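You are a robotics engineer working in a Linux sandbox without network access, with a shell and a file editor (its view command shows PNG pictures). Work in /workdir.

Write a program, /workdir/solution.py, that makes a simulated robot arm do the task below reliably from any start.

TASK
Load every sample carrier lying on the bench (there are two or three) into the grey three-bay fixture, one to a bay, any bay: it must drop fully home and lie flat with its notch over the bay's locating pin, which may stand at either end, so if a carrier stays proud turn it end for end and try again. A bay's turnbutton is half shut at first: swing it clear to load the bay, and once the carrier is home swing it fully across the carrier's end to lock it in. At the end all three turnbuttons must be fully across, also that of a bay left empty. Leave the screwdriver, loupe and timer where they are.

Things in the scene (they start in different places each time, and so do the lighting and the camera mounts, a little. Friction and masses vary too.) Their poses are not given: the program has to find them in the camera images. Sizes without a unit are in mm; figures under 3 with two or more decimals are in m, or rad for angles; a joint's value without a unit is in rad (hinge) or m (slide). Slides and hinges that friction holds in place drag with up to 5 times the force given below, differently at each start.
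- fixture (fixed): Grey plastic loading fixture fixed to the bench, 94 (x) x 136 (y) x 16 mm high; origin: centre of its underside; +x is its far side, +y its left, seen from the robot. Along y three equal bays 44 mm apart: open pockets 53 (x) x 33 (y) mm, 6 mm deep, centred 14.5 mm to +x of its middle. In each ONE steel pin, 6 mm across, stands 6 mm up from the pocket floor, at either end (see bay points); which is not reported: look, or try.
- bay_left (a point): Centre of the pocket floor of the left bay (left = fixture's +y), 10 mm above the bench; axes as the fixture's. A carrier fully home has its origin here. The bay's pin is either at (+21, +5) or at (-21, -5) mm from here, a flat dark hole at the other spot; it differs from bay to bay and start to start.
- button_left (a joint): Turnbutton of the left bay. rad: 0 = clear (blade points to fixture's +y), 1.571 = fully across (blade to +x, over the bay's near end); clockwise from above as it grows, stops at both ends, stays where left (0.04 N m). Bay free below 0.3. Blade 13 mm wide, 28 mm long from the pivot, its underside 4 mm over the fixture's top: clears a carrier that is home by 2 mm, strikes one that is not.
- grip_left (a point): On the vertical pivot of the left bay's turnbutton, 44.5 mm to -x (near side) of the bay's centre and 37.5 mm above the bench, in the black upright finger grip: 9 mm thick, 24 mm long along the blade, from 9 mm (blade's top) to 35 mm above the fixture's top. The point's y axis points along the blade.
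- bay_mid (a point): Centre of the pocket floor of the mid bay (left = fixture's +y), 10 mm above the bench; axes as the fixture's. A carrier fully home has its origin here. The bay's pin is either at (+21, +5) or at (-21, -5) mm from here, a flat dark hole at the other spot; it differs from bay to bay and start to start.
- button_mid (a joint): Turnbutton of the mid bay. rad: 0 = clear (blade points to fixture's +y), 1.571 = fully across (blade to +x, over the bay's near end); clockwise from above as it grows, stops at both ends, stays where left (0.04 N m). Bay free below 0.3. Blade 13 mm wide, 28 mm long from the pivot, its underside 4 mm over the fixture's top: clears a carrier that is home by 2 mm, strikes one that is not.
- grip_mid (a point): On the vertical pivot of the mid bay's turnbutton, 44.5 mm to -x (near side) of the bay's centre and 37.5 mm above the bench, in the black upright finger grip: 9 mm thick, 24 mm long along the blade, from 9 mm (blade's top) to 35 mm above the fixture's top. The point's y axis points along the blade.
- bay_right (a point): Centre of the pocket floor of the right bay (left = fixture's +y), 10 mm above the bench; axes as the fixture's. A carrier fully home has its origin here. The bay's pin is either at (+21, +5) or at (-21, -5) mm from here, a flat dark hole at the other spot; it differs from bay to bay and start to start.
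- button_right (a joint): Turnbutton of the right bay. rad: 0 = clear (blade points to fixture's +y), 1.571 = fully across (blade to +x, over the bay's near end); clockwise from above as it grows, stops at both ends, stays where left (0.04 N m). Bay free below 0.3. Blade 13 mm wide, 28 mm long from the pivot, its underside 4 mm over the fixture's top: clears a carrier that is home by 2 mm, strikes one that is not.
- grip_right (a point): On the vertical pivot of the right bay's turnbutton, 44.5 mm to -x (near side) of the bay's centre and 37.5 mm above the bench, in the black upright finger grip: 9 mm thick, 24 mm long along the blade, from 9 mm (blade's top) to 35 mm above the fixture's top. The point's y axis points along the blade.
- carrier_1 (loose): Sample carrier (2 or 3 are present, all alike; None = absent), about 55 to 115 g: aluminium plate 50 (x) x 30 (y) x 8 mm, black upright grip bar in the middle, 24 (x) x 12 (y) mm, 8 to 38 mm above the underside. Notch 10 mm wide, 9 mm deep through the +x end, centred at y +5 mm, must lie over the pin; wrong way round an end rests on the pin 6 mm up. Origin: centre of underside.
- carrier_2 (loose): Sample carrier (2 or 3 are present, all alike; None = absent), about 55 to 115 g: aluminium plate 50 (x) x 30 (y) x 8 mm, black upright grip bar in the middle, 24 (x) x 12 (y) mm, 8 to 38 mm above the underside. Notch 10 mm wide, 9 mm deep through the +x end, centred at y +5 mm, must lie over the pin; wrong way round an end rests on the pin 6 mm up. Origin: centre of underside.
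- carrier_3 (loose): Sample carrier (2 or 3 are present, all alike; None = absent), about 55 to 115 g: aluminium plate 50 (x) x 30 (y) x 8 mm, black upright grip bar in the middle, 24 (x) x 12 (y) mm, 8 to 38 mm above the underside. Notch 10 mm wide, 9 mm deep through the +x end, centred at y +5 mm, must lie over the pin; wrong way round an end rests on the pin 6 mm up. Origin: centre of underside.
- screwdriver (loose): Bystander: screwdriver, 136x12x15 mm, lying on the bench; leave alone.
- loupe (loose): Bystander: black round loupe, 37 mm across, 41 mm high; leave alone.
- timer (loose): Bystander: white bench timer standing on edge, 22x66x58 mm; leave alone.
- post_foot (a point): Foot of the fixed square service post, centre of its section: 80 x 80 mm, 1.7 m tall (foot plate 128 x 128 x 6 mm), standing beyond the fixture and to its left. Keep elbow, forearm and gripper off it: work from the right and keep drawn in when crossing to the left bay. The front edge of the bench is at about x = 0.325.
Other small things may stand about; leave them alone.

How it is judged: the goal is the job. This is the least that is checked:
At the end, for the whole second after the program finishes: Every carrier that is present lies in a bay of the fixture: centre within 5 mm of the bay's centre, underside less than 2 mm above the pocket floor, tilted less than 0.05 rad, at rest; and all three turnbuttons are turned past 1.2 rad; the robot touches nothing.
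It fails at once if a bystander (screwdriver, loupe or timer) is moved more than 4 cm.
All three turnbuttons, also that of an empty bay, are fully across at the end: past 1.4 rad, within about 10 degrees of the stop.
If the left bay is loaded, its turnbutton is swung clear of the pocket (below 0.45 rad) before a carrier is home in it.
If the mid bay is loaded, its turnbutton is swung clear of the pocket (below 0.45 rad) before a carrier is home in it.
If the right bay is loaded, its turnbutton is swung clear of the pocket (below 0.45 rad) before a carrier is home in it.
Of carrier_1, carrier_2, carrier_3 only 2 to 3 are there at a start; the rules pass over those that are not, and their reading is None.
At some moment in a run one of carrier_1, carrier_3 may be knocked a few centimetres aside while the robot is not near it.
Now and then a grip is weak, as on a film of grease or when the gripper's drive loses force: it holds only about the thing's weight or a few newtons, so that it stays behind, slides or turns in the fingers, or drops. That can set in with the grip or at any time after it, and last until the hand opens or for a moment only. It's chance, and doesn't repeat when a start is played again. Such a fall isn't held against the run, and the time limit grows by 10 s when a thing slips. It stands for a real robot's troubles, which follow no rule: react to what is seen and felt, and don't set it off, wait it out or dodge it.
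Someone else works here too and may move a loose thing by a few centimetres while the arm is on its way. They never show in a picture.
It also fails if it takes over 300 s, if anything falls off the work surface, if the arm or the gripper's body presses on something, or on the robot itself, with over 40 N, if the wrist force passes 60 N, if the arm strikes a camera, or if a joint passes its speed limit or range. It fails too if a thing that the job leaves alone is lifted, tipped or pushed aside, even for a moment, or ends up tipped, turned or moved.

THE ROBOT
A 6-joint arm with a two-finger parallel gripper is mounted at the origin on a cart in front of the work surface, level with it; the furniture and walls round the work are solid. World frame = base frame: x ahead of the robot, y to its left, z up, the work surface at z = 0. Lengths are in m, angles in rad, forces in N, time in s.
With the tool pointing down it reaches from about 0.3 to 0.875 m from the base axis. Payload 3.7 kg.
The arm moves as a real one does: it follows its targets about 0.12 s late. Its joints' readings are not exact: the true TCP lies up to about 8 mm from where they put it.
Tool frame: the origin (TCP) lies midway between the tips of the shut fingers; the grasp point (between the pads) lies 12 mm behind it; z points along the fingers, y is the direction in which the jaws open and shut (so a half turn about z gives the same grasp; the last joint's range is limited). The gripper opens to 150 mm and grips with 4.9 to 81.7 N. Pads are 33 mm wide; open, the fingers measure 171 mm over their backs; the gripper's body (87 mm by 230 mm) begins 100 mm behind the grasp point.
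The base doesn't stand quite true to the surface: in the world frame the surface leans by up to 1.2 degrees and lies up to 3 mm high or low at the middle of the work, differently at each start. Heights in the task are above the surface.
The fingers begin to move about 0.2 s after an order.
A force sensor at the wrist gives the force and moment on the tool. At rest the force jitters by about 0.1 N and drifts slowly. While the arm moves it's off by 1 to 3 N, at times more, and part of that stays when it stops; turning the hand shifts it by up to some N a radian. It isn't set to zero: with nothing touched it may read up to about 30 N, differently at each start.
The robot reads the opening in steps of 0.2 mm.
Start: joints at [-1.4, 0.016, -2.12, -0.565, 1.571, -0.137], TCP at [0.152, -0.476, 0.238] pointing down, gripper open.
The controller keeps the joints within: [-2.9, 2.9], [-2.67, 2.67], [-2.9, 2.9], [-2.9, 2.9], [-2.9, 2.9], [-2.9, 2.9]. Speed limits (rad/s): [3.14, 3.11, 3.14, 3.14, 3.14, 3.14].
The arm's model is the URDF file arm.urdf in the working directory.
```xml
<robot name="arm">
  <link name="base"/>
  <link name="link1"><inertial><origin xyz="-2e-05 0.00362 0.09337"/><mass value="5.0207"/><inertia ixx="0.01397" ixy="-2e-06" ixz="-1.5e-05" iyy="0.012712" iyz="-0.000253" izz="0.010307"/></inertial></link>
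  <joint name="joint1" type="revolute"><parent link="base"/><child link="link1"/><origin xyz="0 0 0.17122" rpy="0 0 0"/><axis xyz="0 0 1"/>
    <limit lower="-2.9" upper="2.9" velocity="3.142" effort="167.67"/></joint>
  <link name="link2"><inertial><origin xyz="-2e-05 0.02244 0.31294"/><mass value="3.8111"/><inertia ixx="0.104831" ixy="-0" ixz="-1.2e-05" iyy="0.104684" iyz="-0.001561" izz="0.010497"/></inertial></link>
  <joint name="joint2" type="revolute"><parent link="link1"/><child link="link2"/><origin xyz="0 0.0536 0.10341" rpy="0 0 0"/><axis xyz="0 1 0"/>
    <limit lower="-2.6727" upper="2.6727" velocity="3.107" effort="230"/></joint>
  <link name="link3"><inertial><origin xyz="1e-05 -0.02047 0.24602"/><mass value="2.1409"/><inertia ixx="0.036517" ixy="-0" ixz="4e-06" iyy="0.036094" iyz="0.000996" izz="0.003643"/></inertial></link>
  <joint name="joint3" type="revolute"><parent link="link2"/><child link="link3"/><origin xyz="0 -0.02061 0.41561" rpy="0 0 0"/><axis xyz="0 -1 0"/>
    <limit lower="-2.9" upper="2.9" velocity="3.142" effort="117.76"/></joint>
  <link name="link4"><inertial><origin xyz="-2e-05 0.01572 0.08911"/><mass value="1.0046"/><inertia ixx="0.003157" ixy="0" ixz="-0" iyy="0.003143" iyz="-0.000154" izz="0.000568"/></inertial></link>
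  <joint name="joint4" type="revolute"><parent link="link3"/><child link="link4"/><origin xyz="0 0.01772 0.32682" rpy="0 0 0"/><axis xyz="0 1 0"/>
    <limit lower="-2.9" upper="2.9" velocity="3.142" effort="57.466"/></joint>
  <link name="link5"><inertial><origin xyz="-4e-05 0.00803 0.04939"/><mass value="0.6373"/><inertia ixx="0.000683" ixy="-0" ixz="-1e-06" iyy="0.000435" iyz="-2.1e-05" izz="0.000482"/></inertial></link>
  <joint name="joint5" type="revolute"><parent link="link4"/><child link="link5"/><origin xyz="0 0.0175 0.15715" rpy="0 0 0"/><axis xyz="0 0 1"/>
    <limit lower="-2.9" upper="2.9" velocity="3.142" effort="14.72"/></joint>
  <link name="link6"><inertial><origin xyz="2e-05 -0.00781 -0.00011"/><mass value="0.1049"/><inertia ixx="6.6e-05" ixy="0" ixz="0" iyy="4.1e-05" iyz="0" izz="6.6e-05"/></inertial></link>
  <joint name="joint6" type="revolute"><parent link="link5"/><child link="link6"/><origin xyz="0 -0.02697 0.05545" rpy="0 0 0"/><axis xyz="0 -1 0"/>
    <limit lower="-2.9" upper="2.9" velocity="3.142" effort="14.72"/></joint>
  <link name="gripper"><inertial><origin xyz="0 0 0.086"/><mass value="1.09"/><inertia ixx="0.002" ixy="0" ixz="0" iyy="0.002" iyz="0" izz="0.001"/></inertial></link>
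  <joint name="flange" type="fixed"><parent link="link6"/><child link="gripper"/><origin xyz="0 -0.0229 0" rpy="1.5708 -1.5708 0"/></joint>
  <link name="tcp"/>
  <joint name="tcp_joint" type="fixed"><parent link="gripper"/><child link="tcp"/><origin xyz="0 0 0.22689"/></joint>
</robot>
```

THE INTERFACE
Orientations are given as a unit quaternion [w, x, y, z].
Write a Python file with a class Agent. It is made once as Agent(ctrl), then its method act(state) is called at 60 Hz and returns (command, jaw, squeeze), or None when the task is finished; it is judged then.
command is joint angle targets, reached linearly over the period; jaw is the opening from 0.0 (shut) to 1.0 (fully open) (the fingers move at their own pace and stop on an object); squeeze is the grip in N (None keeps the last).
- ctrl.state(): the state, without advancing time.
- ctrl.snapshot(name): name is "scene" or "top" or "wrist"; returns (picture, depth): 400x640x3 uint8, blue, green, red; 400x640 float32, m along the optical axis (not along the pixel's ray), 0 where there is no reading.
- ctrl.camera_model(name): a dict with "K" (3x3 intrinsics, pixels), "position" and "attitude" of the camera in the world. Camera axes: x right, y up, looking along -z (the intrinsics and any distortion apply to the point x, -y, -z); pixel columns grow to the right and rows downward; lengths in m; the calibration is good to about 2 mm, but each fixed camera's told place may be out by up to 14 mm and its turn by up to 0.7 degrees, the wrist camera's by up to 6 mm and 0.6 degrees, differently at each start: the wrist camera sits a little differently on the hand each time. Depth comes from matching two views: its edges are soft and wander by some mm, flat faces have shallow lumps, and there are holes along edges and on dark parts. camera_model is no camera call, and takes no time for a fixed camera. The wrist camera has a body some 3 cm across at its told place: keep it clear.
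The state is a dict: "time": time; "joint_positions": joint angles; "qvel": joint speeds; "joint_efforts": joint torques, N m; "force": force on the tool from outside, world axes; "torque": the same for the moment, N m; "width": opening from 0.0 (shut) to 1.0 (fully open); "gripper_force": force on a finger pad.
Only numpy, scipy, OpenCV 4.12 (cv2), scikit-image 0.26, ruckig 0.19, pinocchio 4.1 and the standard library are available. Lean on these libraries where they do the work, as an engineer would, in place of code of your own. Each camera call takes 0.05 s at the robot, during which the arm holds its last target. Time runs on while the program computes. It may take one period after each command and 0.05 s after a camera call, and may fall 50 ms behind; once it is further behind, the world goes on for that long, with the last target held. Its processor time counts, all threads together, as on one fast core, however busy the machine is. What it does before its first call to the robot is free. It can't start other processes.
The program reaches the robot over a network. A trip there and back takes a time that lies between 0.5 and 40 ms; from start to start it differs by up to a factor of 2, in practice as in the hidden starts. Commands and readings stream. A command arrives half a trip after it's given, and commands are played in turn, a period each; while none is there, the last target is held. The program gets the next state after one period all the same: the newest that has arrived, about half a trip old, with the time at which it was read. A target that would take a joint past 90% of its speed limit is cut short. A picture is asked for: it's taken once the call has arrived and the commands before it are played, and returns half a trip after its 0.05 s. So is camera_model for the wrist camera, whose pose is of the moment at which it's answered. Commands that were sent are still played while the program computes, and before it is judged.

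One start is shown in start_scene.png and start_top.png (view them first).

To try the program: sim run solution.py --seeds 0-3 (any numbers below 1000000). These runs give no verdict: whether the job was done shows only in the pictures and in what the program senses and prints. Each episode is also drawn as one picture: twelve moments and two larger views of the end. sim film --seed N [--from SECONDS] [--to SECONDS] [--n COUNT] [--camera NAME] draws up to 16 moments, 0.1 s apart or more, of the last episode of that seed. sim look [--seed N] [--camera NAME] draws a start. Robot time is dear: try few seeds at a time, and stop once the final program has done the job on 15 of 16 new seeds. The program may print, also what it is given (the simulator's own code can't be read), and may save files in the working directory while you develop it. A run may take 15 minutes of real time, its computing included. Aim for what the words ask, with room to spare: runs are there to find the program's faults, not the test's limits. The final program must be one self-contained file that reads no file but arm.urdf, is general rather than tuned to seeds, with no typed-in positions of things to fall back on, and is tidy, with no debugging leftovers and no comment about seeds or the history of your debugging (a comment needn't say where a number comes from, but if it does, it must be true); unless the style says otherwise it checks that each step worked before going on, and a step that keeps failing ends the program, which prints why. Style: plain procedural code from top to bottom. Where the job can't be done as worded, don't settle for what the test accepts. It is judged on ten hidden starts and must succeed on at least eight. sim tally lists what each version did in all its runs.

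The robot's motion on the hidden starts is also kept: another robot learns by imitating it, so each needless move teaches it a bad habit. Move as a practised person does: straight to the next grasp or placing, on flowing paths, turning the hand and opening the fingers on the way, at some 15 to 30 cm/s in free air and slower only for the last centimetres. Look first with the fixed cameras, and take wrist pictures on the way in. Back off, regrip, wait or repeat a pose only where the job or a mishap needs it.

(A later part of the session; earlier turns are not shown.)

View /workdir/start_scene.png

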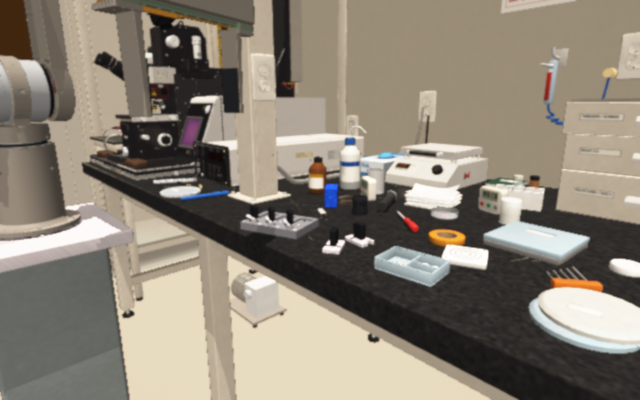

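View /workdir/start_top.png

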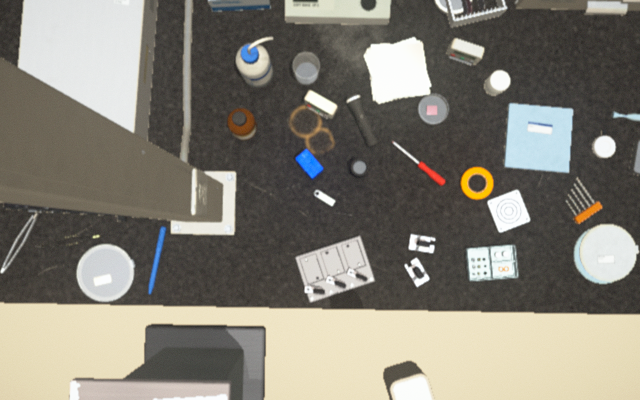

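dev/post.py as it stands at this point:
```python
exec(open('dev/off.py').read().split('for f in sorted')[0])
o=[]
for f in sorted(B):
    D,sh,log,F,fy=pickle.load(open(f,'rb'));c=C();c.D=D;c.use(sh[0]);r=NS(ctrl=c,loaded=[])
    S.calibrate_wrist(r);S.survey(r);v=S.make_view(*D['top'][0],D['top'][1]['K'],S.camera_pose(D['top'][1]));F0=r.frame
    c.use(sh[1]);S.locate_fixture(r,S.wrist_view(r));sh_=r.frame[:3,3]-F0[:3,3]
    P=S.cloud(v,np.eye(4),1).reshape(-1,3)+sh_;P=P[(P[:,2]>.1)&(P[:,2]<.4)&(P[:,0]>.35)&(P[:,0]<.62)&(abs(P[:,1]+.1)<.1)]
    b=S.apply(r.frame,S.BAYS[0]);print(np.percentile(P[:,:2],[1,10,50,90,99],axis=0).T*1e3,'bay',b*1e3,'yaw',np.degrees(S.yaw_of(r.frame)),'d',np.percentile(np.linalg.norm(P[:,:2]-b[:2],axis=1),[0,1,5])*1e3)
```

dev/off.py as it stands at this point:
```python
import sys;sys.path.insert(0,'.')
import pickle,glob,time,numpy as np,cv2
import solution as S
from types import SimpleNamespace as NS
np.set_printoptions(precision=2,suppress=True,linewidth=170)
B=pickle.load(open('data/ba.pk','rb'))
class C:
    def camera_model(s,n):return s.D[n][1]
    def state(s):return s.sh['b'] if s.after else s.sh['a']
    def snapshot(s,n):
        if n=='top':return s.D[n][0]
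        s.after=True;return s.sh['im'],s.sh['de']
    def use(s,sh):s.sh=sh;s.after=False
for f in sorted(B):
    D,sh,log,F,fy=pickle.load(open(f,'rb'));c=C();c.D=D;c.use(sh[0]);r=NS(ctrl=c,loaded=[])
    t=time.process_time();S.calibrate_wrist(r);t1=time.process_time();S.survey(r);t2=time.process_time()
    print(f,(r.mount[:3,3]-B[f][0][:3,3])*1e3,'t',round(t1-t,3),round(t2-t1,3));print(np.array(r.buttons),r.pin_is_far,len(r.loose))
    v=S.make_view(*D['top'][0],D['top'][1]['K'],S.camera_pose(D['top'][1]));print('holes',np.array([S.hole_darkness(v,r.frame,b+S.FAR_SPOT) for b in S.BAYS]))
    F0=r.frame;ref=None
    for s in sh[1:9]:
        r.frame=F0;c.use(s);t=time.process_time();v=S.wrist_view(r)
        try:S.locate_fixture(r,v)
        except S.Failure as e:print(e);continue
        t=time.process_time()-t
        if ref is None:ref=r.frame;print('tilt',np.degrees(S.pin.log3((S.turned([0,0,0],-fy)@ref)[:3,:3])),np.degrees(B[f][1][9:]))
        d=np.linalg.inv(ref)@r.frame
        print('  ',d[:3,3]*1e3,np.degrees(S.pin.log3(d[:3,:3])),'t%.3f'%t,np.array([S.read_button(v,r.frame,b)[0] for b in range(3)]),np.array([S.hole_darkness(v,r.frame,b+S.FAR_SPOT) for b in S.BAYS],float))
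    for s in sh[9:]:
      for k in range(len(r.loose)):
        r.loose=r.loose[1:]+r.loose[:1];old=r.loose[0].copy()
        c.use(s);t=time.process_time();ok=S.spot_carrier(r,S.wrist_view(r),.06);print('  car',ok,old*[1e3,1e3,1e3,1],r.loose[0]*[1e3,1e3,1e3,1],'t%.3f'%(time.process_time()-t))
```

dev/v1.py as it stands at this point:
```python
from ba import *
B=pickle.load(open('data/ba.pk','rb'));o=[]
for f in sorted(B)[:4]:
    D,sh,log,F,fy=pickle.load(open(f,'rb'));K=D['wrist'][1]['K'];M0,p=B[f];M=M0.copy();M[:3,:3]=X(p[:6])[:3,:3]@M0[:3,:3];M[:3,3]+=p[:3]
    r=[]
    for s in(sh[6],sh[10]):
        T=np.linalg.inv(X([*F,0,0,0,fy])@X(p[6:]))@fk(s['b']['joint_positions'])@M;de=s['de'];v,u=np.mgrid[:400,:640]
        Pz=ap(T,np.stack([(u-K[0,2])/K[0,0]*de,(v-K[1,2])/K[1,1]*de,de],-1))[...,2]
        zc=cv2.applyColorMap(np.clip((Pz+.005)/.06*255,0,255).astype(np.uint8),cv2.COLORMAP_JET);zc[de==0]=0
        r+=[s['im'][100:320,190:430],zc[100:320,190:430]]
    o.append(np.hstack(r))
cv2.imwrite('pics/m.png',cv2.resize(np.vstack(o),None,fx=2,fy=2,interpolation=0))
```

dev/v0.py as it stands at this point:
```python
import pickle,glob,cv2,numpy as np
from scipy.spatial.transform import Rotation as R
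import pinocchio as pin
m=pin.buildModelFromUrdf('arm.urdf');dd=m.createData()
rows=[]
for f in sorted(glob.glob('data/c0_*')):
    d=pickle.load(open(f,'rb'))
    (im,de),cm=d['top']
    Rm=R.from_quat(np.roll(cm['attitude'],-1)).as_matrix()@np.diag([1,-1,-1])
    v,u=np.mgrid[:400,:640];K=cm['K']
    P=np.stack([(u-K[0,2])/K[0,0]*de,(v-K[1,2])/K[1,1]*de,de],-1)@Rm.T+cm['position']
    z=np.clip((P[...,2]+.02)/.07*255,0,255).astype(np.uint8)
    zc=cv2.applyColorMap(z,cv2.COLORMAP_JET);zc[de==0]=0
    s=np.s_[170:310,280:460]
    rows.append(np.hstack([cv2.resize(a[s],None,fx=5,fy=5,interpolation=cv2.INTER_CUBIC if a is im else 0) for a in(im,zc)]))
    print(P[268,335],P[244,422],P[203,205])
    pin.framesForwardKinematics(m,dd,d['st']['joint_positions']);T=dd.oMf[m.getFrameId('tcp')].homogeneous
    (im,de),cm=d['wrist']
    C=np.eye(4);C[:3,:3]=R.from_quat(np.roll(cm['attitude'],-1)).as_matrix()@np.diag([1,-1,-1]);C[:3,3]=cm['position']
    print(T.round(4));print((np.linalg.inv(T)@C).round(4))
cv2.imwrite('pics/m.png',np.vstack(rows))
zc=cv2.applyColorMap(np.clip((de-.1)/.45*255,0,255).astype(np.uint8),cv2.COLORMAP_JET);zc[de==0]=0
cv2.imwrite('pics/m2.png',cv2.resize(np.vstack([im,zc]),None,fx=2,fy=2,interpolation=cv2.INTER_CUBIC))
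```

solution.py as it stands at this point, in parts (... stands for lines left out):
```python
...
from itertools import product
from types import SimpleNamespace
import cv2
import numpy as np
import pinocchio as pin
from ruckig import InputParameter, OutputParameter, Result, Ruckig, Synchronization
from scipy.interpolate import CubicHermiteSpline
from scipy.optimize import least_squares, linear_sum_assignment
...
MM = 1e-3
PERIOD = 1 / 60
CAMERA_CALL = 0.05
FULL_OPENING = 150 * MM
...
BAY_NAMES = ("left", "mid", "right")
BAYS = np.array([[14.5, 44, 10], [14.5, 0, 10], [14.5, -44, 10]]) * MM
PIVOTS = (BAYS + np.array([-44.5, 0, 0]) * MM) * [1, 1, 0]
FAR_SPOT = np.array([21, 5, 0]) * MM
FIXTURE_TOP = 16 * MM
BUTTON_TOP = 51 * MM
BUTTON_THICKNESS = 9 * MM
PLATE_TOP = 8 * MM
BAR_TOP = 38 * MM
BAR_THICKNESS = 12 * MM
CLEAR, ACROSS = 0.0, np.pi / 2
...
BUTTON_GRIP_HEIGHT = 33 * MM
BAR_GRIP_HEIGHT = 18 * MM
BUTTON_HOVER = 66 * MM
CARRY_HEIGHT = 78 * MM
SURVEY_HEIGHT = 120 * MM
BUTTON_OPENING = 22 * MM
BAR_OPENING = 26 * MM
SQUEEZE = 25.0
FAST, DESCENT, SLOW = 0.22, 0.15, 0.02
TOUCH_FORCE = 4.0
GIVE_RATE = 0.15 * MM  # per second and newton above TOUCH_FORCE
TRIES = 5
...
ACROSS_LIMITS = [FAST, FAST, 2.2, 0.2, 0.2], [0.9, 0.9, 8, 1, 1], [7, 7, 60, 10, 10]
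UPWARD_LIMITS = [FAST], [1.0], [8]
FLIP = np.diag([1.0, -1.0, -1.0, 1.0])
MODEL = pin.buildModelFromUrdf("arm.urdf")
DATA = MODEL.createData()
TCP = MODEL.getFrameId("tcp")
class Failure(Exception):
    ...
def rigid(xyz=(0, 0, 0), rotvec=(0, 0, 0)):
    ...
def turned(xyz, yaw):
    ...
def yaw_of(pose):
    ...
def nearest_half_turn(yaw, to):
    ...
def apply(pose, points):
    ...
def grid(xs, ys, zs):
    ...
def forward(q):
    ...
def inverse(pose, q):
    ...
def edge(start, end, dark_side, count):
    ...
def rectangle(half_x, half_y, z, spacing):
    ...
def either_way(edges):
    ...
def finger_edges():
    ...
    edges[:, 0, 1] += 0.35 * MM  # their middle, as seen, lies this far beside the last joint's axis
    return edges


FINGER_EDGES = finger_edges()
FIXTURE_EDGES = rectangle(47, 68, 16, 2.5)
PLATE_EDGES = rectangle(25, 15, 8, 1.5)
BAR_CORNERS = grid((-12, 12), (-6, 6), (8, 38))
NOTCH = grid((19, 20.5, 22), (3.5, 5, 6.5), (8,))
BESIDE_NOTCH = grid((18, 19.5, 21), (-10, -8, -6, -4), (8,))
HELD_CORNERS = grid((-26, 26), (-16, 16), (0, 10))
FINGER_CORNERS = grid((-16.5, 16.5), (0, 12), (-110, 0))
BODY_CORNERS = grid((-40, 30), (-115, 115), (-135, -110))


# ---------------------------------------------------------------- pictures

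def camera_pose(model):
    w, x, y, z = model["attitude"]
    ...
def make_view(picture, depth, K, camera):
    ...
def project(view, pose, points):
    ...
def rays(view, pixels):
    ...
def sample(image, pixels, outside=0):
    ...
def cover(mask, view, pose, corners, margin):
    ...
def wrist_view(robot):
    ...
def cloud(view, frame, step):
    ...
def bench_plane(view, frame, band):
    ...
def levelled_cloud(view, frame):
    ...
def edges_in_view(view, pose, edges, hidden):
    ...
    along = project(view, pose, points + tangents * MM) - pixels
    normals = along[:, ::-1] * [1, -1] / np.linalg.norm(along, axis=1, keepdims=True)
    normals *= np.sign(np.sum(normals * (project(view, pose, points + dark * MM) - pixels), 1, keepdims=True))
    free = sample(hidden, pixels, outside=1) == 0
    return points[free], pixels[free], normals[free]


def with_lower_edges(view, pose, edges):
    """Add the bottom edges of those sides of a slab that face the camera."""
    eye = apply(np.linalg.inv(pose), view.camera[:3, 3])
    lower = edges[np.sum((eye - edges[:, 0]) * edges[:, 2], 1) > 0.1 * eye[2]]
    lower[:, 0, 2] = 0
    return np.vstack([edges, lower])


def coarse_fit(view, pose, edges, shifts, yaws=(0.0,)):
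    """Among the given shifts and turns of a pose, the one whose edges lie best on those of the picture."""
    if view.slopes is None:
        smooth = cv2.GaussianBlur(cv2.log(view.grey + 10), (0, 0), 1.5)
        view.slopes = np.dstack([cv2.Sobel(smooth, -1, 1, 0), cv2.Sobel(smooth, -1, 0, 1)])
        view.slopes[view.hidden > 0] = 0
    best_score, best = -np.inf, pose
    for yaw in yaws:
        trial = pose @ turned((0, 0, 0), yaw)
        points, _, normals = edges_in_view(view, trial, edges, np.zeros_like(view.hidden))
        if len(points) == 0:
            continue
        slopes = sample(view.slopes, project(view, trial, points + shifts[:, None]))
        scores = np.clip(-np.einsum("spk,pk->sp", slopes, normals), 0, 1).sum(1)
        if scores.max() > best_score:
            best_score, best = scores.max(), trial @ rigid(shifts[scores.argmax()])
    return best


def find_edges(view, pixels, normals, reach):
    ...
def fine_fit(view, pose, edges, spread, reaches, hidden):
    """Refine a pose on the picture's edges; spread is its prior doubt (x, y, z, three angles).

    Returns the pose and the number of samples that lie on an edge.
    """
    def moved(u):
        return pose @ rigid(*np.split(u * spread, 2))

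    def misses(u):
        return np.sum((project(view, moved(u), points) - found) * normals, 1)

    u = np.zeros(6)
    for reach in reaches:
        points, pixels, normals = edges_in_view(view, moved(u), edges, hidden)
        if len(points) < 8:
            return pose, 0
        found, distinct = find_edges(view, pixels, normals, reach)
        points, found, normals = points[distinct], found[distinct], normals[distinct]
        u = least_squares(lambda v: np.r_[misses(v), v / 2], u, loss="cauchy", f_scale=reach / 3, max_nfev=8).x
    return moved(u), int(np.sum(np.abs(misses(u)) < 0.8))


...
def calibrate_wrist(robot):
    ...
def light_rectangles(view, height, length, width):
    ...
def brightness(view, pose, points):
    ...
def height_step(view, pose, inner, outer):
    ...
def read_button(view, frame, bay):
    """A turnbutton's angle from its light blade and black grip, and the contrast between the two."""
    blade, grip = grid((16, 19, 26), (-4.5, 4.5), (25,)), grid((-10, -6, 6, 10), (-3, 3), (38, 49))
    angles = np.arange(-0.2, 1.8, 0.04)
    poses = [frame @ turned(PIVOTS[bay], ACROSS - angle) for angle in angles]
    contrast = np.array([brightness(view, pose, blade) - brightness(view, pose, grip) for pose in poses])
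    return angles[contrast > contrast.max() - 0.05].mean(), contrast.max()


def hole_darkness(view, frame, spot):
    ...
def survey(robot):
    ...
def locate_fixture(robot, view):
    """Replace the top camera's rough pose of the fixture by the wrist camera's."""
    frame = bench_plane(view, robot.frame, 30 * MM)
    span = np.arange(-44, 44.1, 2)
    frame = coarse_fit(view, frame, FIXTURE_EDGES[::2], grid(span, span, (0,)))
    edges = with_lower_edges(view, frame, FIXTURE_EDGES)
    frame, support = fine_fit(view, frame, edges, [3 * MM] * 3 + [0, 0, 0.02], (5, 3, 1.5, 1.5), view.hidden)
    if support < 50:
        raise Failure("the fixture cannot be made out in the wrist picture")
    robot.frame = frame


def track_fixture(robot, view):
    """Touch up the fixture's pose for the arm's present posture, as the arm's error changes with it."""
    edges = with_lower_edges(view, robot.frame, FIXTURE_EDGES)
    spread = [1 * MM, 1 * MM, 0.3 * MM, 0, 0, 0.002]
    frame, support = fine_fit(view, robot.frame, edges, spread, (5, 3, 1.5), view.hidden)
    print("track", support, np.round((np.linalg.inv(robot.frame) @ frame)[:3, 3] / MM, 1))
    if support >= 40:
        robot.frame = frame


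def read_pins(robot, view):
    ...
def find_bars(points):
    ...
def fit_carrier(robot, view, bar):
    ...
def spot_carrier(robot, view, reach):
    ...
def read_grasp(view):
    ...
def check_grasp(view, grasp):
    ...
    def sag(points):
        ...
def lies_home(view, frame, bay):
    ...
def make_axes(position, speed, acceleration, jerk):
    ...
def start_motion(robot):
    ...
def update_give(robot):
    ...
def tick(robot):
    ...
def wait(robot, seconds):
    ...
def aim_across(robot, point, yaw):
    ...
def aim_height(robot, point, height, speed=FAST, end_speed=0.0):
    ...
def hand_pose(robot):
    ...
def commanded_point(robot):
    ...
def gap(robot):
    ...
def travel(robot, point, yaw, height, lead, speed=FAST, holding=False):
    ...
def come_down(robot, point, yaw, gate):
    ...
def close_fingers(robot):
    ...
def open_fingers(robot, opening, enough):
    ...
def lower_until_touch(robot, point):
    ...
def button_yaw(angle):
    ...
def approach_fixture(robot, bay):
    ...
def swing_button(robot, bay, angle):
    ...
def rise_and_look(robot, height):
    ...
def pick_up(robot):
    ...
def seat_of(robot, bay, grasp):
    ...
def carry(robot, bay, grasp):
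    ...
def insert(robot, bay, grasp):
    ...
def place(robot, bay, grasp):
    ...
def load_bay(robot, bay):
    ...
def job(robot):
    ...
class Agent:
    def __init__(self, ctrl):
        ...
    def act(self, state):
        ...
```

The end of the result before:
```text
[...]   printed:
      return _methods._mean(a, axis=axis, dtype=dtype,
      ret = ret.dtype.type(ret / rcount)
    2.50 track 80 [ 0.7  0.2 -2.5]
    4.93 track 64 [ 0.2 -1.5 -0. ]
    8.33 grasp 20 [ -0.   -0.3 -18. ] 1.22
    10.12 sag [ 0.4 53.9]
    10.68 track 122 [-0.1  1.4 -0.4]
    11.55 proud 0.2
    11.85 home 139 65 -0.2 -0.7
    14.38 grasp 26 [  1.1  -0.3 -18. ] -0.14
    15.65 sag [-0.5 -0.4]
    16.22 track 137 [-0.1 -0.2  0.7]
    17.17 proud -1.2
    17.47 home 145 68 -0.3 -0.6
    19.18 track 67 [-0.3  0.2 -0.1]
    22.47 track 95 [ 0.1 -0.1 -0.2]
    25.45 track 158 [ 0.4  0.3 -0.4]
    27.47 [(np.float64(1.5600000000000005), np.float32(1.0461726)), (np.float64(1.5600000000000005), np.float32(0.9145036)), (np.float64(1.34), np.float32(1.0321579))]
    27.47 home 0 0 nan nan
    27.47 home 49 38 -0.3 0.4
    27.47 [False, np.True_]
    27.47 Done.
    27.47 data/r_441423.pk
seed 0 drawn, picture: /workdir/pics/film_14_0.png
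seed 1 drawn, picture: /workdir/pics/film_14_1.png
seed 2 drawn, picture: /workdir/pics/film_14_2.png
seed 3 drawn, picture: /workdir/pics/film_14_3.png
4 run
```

```bash
cd /workdir; cat > dev/v2.py <<'E'
exec(open('dev/off.py').read().split('for f in sorted')[0])
c=C();A=[];Bt=[]
def ov(s,v,pose,E,sl,k):
    im=cv2.resize((255*(s['im'][sl]/255.)**.7).astype(np.uint8),None,fx=k,fy=k,interpolation=2)
    for p in S.edges_in_view(v,pose,E,v.hidden)[1]:cv2.circle(im,tuple(((p-[sl[1].start,sl[0].start]+.5)*k-.5).round().astype(int)),1,(0,0,255),-1)
    return im
for f in sorted(glob.glob('data/r_*')):
    M,sh,log,F=pickle.load(open(f,'rb'));sh=[s for s in sh if s['name']=='wrist'][1:];r=NS(ctrl=c,mount=sh[0]['mount'],wrist_K=M['wrist']['K']);F0=sh[1]['frame'];print(f,r.mount[:3,3]*1e3)
    n=0;m=0
    for s in sh:
        c.use(s);v=S.wrist_view(r);h=np.linalg.inv(F0)@v.hand
        if h[2,3]<.025 and n<2:
            n+=1;up=v.hand@S.FLIP;p=up@S.rigid((0,0,-.018));E=S.PLATE_EDGES[S.PLATE_EDGES[:,0,0]>.014]
            foot=S.edge((12,-4,8),(12,4,8),(-1,0,0),9)
            res=[S.apply(np.linalg.inv(up),S.fine_fit(v,p,e,[3e-3,1e-3,0,0,0,0],(5,3,1.5),hd)[0][:3,3])*1e3 for e,hd in((E,v.hidden),(np.vstack([foot,E[E[:,2,0]==0]]),v.hidden))];print(*res)
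            A.append(ov(s,v,p,np.vstack([E,foot]),np.s_[185:255,265:345],6))
        if h[2,3]<.05 and h[0,3]<-.02 and abs(h[1,3]+.044)<.005 and m<1: m+=1;Bt.append(ov(s,v,F0,S.with_lower_edges(v,F0,S.FIXTURE_EDGES),np.s_[100:380,130:450],2))
    Bt.append(cv2.resize(s['im'][60:340,130:450],None,fx=2,fy=2))
cv2.imwrite('pics/m.png',np.vstack([np.hstack(A[:4]),np.hstack(A[4:8])]));cv2.imwrite('pics/m2.png',np.vstack([np.hstack(Bt[0:6:2]),np.hstack([Bt[6],Bt[1],Bt[3]])]))
E
python dev/v2.py
```

View /workdir/pics/m.png

View /workdir/pics/m2.png

```text
data/r_441423.pk [  73.47    4.74 -204.93]
[ -0.04  -0.3  -18.  ] [ -2.31  -0.3  -18.  ]
[ -1.54   0.18 -18.  ] [ -2.36   0.29 -18.  ]
data/r_449777.pk [  78.64    7.28 -209.83]
[  1.   -1.2 -18. ] [ -1.41  -1.2  -18.  ]
[  0.58  -1.03 -18.  ] [ -1.7  -1.  -18. ]
data/r_472004.pk [  76.98    2.76 -205.8 ]
[  0.61  -0.05 -18.  ] [ -1.79  -0.08 -18.  ]
[  1.41  -0.25 -18.  ] [ -1.26  -0.25 -18.  ]
data/r_483945.pk [  76.22    9.48 -206.58]
[  1.33  -0.11 -18.  ] [ -0.84  -0.1  -18.  ]
[  1.67   0.07 -18.  ] [ -0.98   0.05 -18.  ]
```

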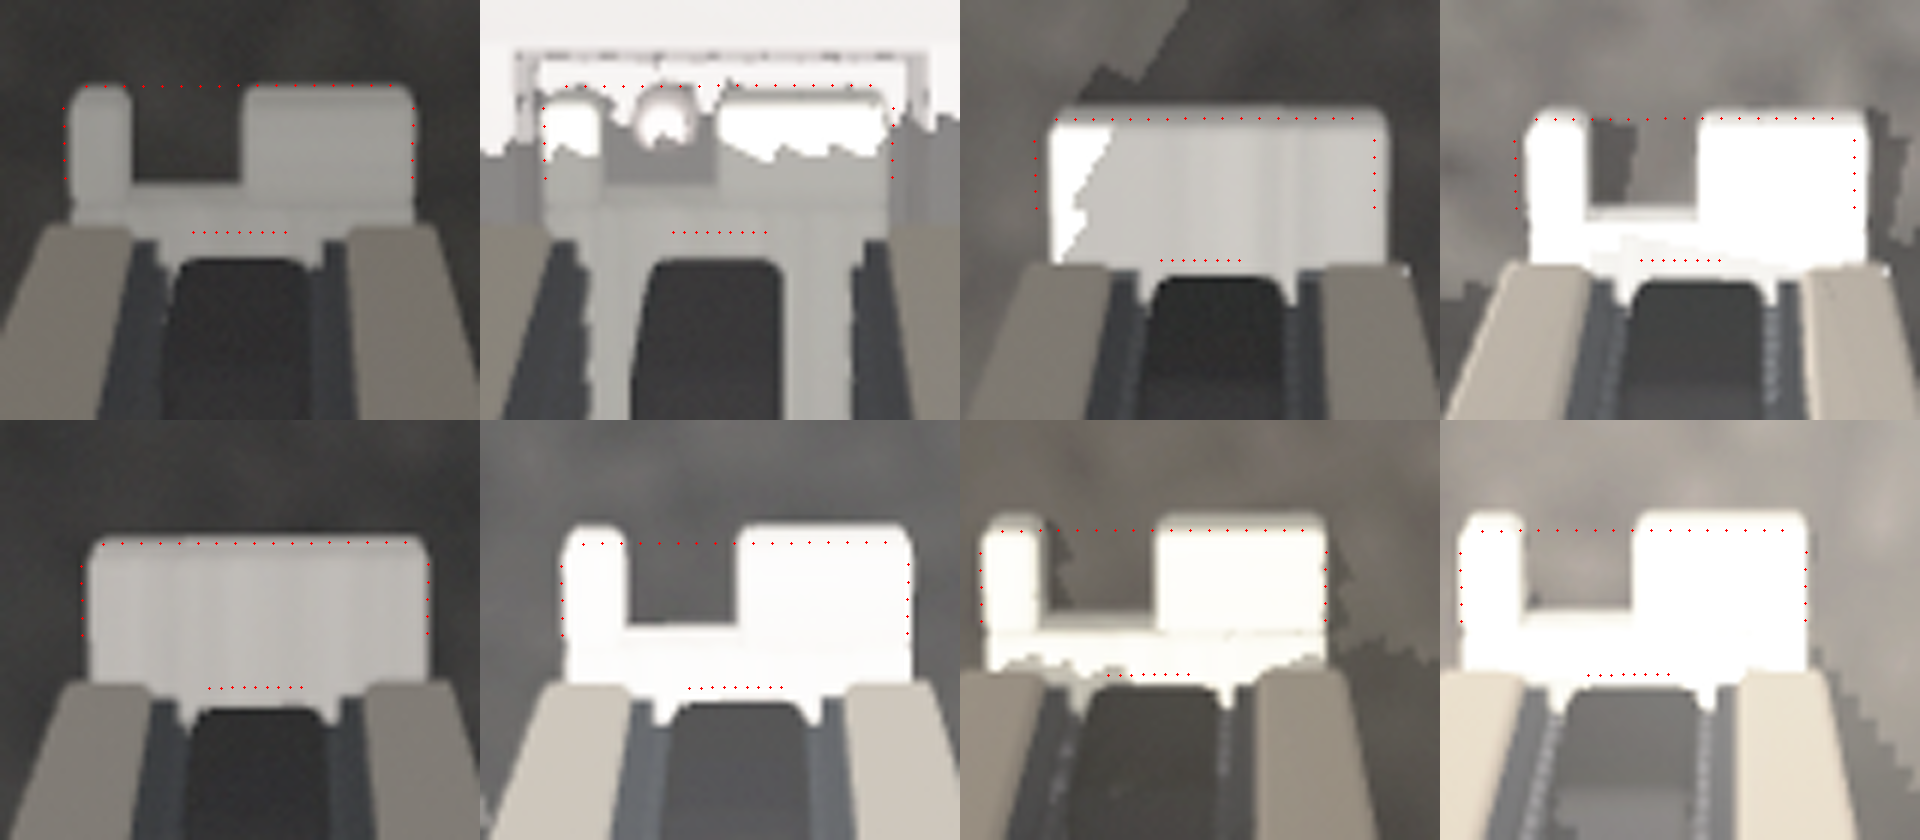

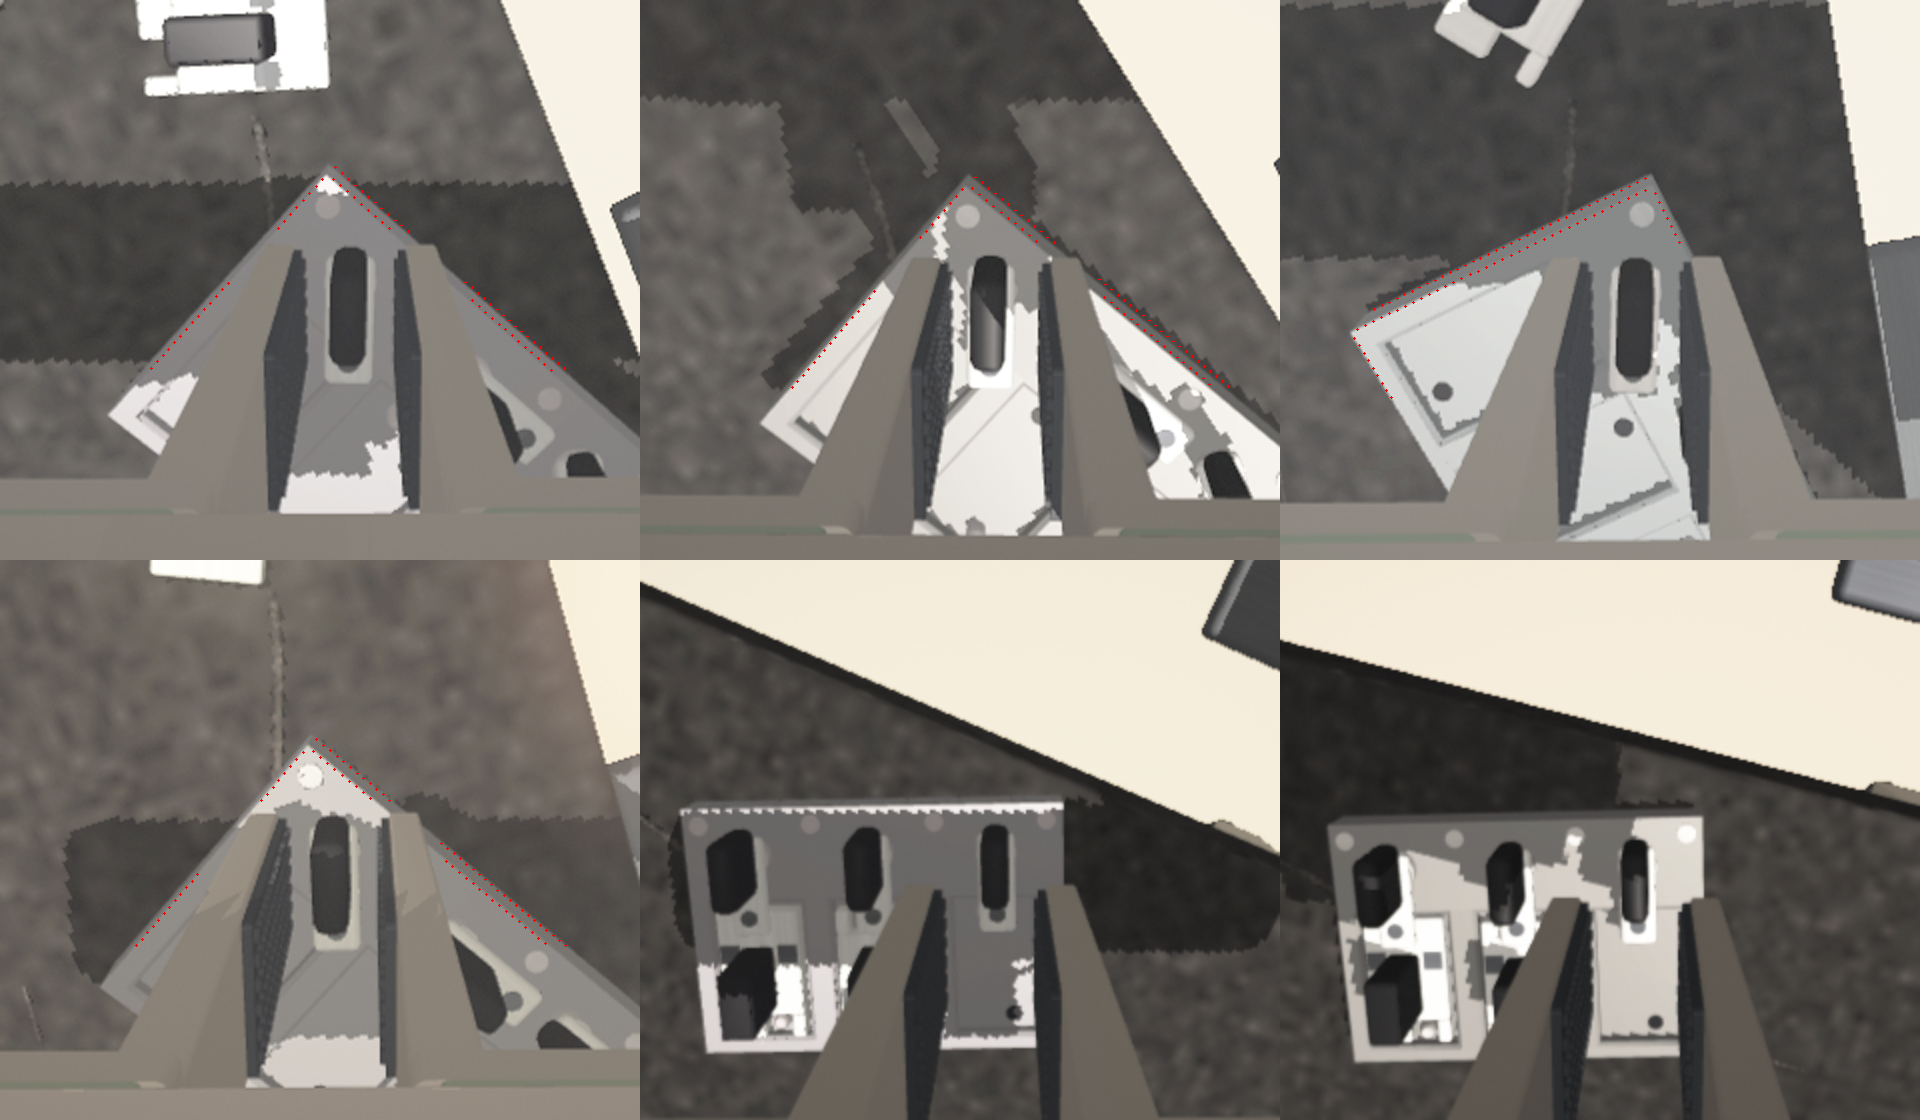

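```bash
cd /workdir; cat > dev/ed.py <<'E'
s=open('solution.py').read()
def rep(a,b):
    global s
    assert s.count(a)==1,(a,s.count(a));s=s.replace(a,b)
def block(a,b,new):
    global s
    i=s.index(a);j=s.index(b,i);s=s[:i]+new+s[j:]
def save(): open('solution.py','w').write(s)
E
python - <<'E'
exec(open('dev/ed.py').read())
block("def with_lower_edges","def coarse_fit",'''def fixture_outline(view, frame):
    """The fixture's top edges, less those whose side face is in view and would double them."""
    eye = apply(np.linalg.inv(frame), view.camera[:3, 3])
    facing = np.sum((eye - FIXTURE_EDGES[:, 0]) * FIXTURE_EDGES[:, 2], 1)
    return FIXTURE_EDGES[facing < 0.03 * eye[2]]


''')
rep('''        u = least_squares(lambda v: np.r_[misses(v), v / 2], u, loss="cauchy", f_scale=reach / 3, max_nfev=8).x
''','''        u = least_squares(costs, u, method="lm", xtol=1e-3, ftol=1e-3, args=(reach / 3,)).x
''')
rep('''    u = np.zeros(6)
''','''    def costs(u, scale):
        miss = misses(u) / scale
        return np.r_[scale * np.sign(miss) * np.sqrt(np.log1p(miss ** 2)), u]

    u = np.zeros(6)
''')
rep("    edges = with_lower_edges(view, frame, FIXTURE_EDGES)\n","    edges = fixture_outline(view, frame)\n")
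rep("""    edges = with_lower_edges(view, robot.frame, FIXTURE_EDGES)
    spread = [1 * MM, 1 * MM, 0.3 * MM, 0, 0, 0.002]""","""    edges = fixture_outline(view, robot.frame)
    spread = [1 * MM, 1 * MM, 0.5 * MM, 0, 0, 0.002]""")
rep("BODY_CORNERS = grid((-40, 30), (-115, 115), (-135, -110))","BODY_CORNERS = np.vstack([grid((-40, 18), (-115, 115), (-110,)), grid((-40, 27), (-115, 115), (-135,))])")
rep("BAR_CORNERS =","""# The held carrier's end by the camera: the plate's sides, its lower end edge and the foot of the bar.
HELD_EDGES = np.vstack([edge((15, s * 15, 8), (22, s * 15, 8), (0, s, 0), 7) for s in (1, -1)]
                       + [edge((25, -12, 0), (25, -2, 0), (1, 0, 0), 6), edge((12, -3, 8), (12, 3, 8), (-1, 0, 0), 10)])
# A turnbutton's rounded black grip as seen from the hand above it; origin on the pivot, x towards the camera.
GRIP_EDGES = np.vstack([edge((-8, s * 4.5, 48), (8, s * 4.5, 48), (0, -s, 0), 12) for s in (1, -1)]
                       + [edge((12, -1, 25), (12, 1, 25), (-1, 0, 0), 5), edge((-12, -1, 48), (-12, 1, 48), (1, 0, 0), 5)])
BAR_CORNERS =""")
rep("grid((16, 19, 26), (-4.5, 4.5), (25,))","grid((23, 26), (-4.5, 4.5), (25,))")
save()
E
cat > dev/cal.py <<'E'
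exec(open('dev/off.py').read().split('for f in sorted')[0])
c=C();L=[]
for f in sorted(glob.glob('data/c1_*')):
    D,sh,*_=pickle.load(open(f,'rb'));L.append((f,D['wrist'][1],sh[0]))
for f in sorted(glob.glob('data/r_*')):
    M,sh,*_=pickle.load(open(f,'rb'));L.append((f,M['wrist'],sh[0]))
ff=S.fine_fit
def spy(*a):
    r=ff(*a);sup.append(r[1]);return r
S.fine_fit=spy
for f,m,s in sorted(L,key=lambda a:a[0].split('_')[1]):
    c.D={'wrist':(0,m)};c.use(s);r=NS(ctrl=c);sup=[];t=time.process_time();S.calibrate_wrist(r);t=time.process_time()-t
    M0=np.linalg.inv(S.forward(s['a']['joint_positions']))@S.camera_pose(m);d=r.mount@np.linalg.inv(M0)
    print(f,(r.mount[:3,3]-M0[:3,3])*1e3,np.degrees(S.pin.log3(d[:3,:3])),'at tcp',d[:3,3]*1e3,sup,'%.2f'%t)
E
python dev/cal.py
```

```text
data/c1_44142.pk [-1.03 -0.84  1.96] [-0.23  0.5   0.03] at tcp [ 0.77 -0.05  2.62] [159] 0.06
data/r_441423.pk [-1.05 -0.79  1.96] [-0.22  0.5   0.03] at tcp [ 0.77 -0.05  2.63] [159] 0.06
data/c1_44268.pk [-4.83 -1.37 -6.46] [ 0.15  0.38 -0.23] at tcp [-3.48 -1.6  -5.98] [148] 0.07
data/c1_44977.pk [ 4.13  1.26 -2.99] [0.34 0.23 0.32] at tcp [ 5.   -0.37 -2.73] [153] 0.06
data/r_449777.pk [ 4.09  1.32 -2.95] [0.36 0.24 0.32] at tcp [ 5.   -0.37 -2.67] [152] 0.06
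data/c1_47200.pk [ 2.44 -2.68  1.08] [-0.39  0.51  0.19] at tcp [ 4.29 -1.52  1.77] [162] 0.06
data/r_472004.pk [ 2.43 -2.65  1.1 ] [-0.39  0.51  0.2 ] at tcp [ 4.28 -1.51  1.78] [162] 0.06
data/c1_48115.pk [-2.01 -1.84 -6.95] [-0.16  0.49 -0.19] at tcp [-0.27 -1.02 -6.31] [151] 0.06
data/c1_48394.pk [1.66 3.9  0.31] [-0.06  0.46  0.15] at tcp [3.35 3.93 0.92] [162] 0.06
data/r_483945.pk [1.68 3.88 0.3 ] [-0.07  0.46  0.15] at tcp [3.35 3.94 0.9 ] [162] 0.06
```

```bash
cd /workdir; cat > dev/cal2.py <<'E'
exec(open('dev/off.py').read().split('for f in sorted')[0])
c=C();rng=np.random.default_rng(0);o=[]
for f in sorted(glob.glob('data/c1_*')):
    D,sh,*_=pickle.load(open(f,'rb'));m=D['wrist'][1];s=sh[0];c.use(s)
    M0=np.linalg.inv(S.forward(s['a']['joint_positions']))@S.camera_pose(m);r=NS(ctrl=c,mount=M0,wrist_K=m['K']);v=S.wrist_view(r);v.hidden[:]=0;res=[]
    for k in range(40):
        M=M0.copy();M[:3,:3]=S.pin.exp3(rng.normal(size=3)*.005+[0,.008,0])@M[:3,:3];M[2,3]+=rng.uniform(-7,7)*1e-3
        sp=np.arange(-9,9.1,1);h=S.coarse_fit(v,v.camera@np.linalg.inv(M),S.FINGER_EDGES[::3],S.grid(sp,sp,(0,)))
        h,n=S.fine_fit(v,h,S.FINGER_EDGES,[.004]*3+[.01]*3,(4,3,2,1.5),v.hidden);M=np.linalg.inv(h)@v.camera;d=M@np.linalg.inv(M0)
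        res.append((n,tuple(np.round(np.r_[(M[:3,3]-M0[:3,3])*1e3,np.degrees(S.pin.log3(d[:3,:3])),d[:3,3]*1e3],1)),h))
    res.sort(key=lambda a:-a[0]);print(f,B[f][1][:3]*1e3,np.degrees(B[f][1][3:6]))
    for a in res[:30:6]:print('  ',a[0],np.array(a[1]))
    im=cv2.resize((255*(s['im']/255.)**.6).astype(np.uint8),None,fx=5,fy=5,interpolation=2)
    for p in S.project(v,res[0][2],S.FINGER_EDGES[:,0]):cv2.circle(im,tuple((p*5+2).round().astype(int)),1,(0,0,255),-1)
    o.append(np.hstack([im[1030:1530,250:950],im[1030:1530,2200:2900]]))
cv2.imwrite('pics/m.png',np.vstack([o[1],o[2],o[4]]))
E
python dev/cal2.py
```

View /workdir/pics/m.png

```text
data/c1_44142.pk [-1.21 -0.66 -0.31] [-0.13  0.54 -0.  ]
   159 [-1.1 -0.9  1.9 -0.2  0.5  0.   0.8 -0.   2.6]
   159 [-1.1 -0.8  1.9 -0.2  0.5  0.   0.8 -0.1  2.6]
   159 [-1.2 -0.9  1.9 -0.2  0.5  0.   0.8 -0.   2.6]
   159 [-1.1 -0.8  1.9 -0.2  0.5  0.   0.8 -0.1  2.6]
   159 [-1.1 -0.9  1.9 -0.3  0.5  0.   0.8 -0.   2.6]
data/c1_44268.pk [-5.02 -0.74 -0.32] [0.25 0.41 0.02]
   159 [-5.  -1.2 -2.8  0.2  0.4 -0.3 -3.5 -1.7 -2.3]
   159 [-5.  -1.3 -2.8  0.2  0.4 -0.3 -3.5 -1.7 -2.3]
   158 [-5.  -1.3 -2.8  0.2  0.4 -0.3 -3.5 -1.7 -2.3]
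   158 [-4.9 -1.5 -2.8  0.2  0.4 -0.3 -3.5 -1.7 -2.3]
   158 [-4.9 -1.6 -2.8  0.1  0.4 -0.3 -3.5 -1.7 -2.3]
data/c1_44977.pk [ 3.65  0.23 -0.25] [ 0.46  0.4  -0.03]
   161 [ 4.  -0.7 -1.4  0.3  0.3 -0.3  5.2 -1.4 -1. ]
   160 [ 4.  -0.5 -1.3  0.3  0.3 -0.3  5.1 -1.4 -0.9]
   160 [ 3.9 -0.7 -1.4  0.3  0.3 -0.3  5.2 -1.4 -0.9]
   160 [ 4.  -0.5 -1.3  0.3  0.3 -0.3  5.1 -1.4 -0.9]
   159 [ 4.  -0.6 -1.3  0.3  0.3 -0.3  5.1 -1.4 -0.9]
data/c1_47200.pk [ 2.32 -2.36 -0.16] [-0.25  0.53  0.05]
   162 [ 2.4 -2.8  1.1 -0.4  0.5  0.2  4.3 -1.5  1.8]
   162 [ 2.3 -2.6  1.  -0.4  0.6  0.2  4.3 -1.5  1.8]
   162 [ 2.4 -2.6  1.1 -0.4  0.5  0.2  4.3 -1.5  1.8]
   162 [ 2.4 -2.8  1.1 -0.4  0.5  0.2  4.3 -1.5  1.8]
   145 [ 2.5 -4.8 -0.6 -0.5  0.5 -0.4  4.3 -2.4  0.1]
data/c1_48115.pk [-1.69  0.36 -0.24] [0.14 0.46 0.03]
   159 [-2.2 -0.2 -5.1 -0.1  0.5  0.3 -0.3 -0.2 -4.4]
   159 [-2.4 -0.3 -5.2 -0.1  0.6  0.3 -0.3 -0.2 -4.4]
   159 [-2.4 -0.1 -5.2 -0.1  0.6  0.3 -0.3 -0.2 -4.4]
   159 [-2.3  0.  -5.2 -0.   0.6  0.3 -0.3 -0.2 -4.4]
   159 [-2.3 -0.2 -5.2 -0.1  0.6  0.3 -0.3 -0.2 -4.4]
data/c1_48394.pk [ 1.7   3.78 -0.3 ] [-0.01  0.52 -0.  ]
   162 [ 1.6  3.8  0.3 -0.1  0.5  0.1  3.4  3.9  0.9]
   162 [ 1.6  3.9  0.3 -0.1  0.5  0.1  3.4  3.9  0.9]
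   162 [ 1.6  4.   0.3 -0.   0.5  0.2  3.4  3.9  0.9]
   162 [ 1.5  4.   0.3 -0.   0.5  0.2  3.4  3.9  0.9]
   156 [ 1.8  2.1 -1.5 -0.2  0.5 -0.4  3.5  3.1 -0.9]
```

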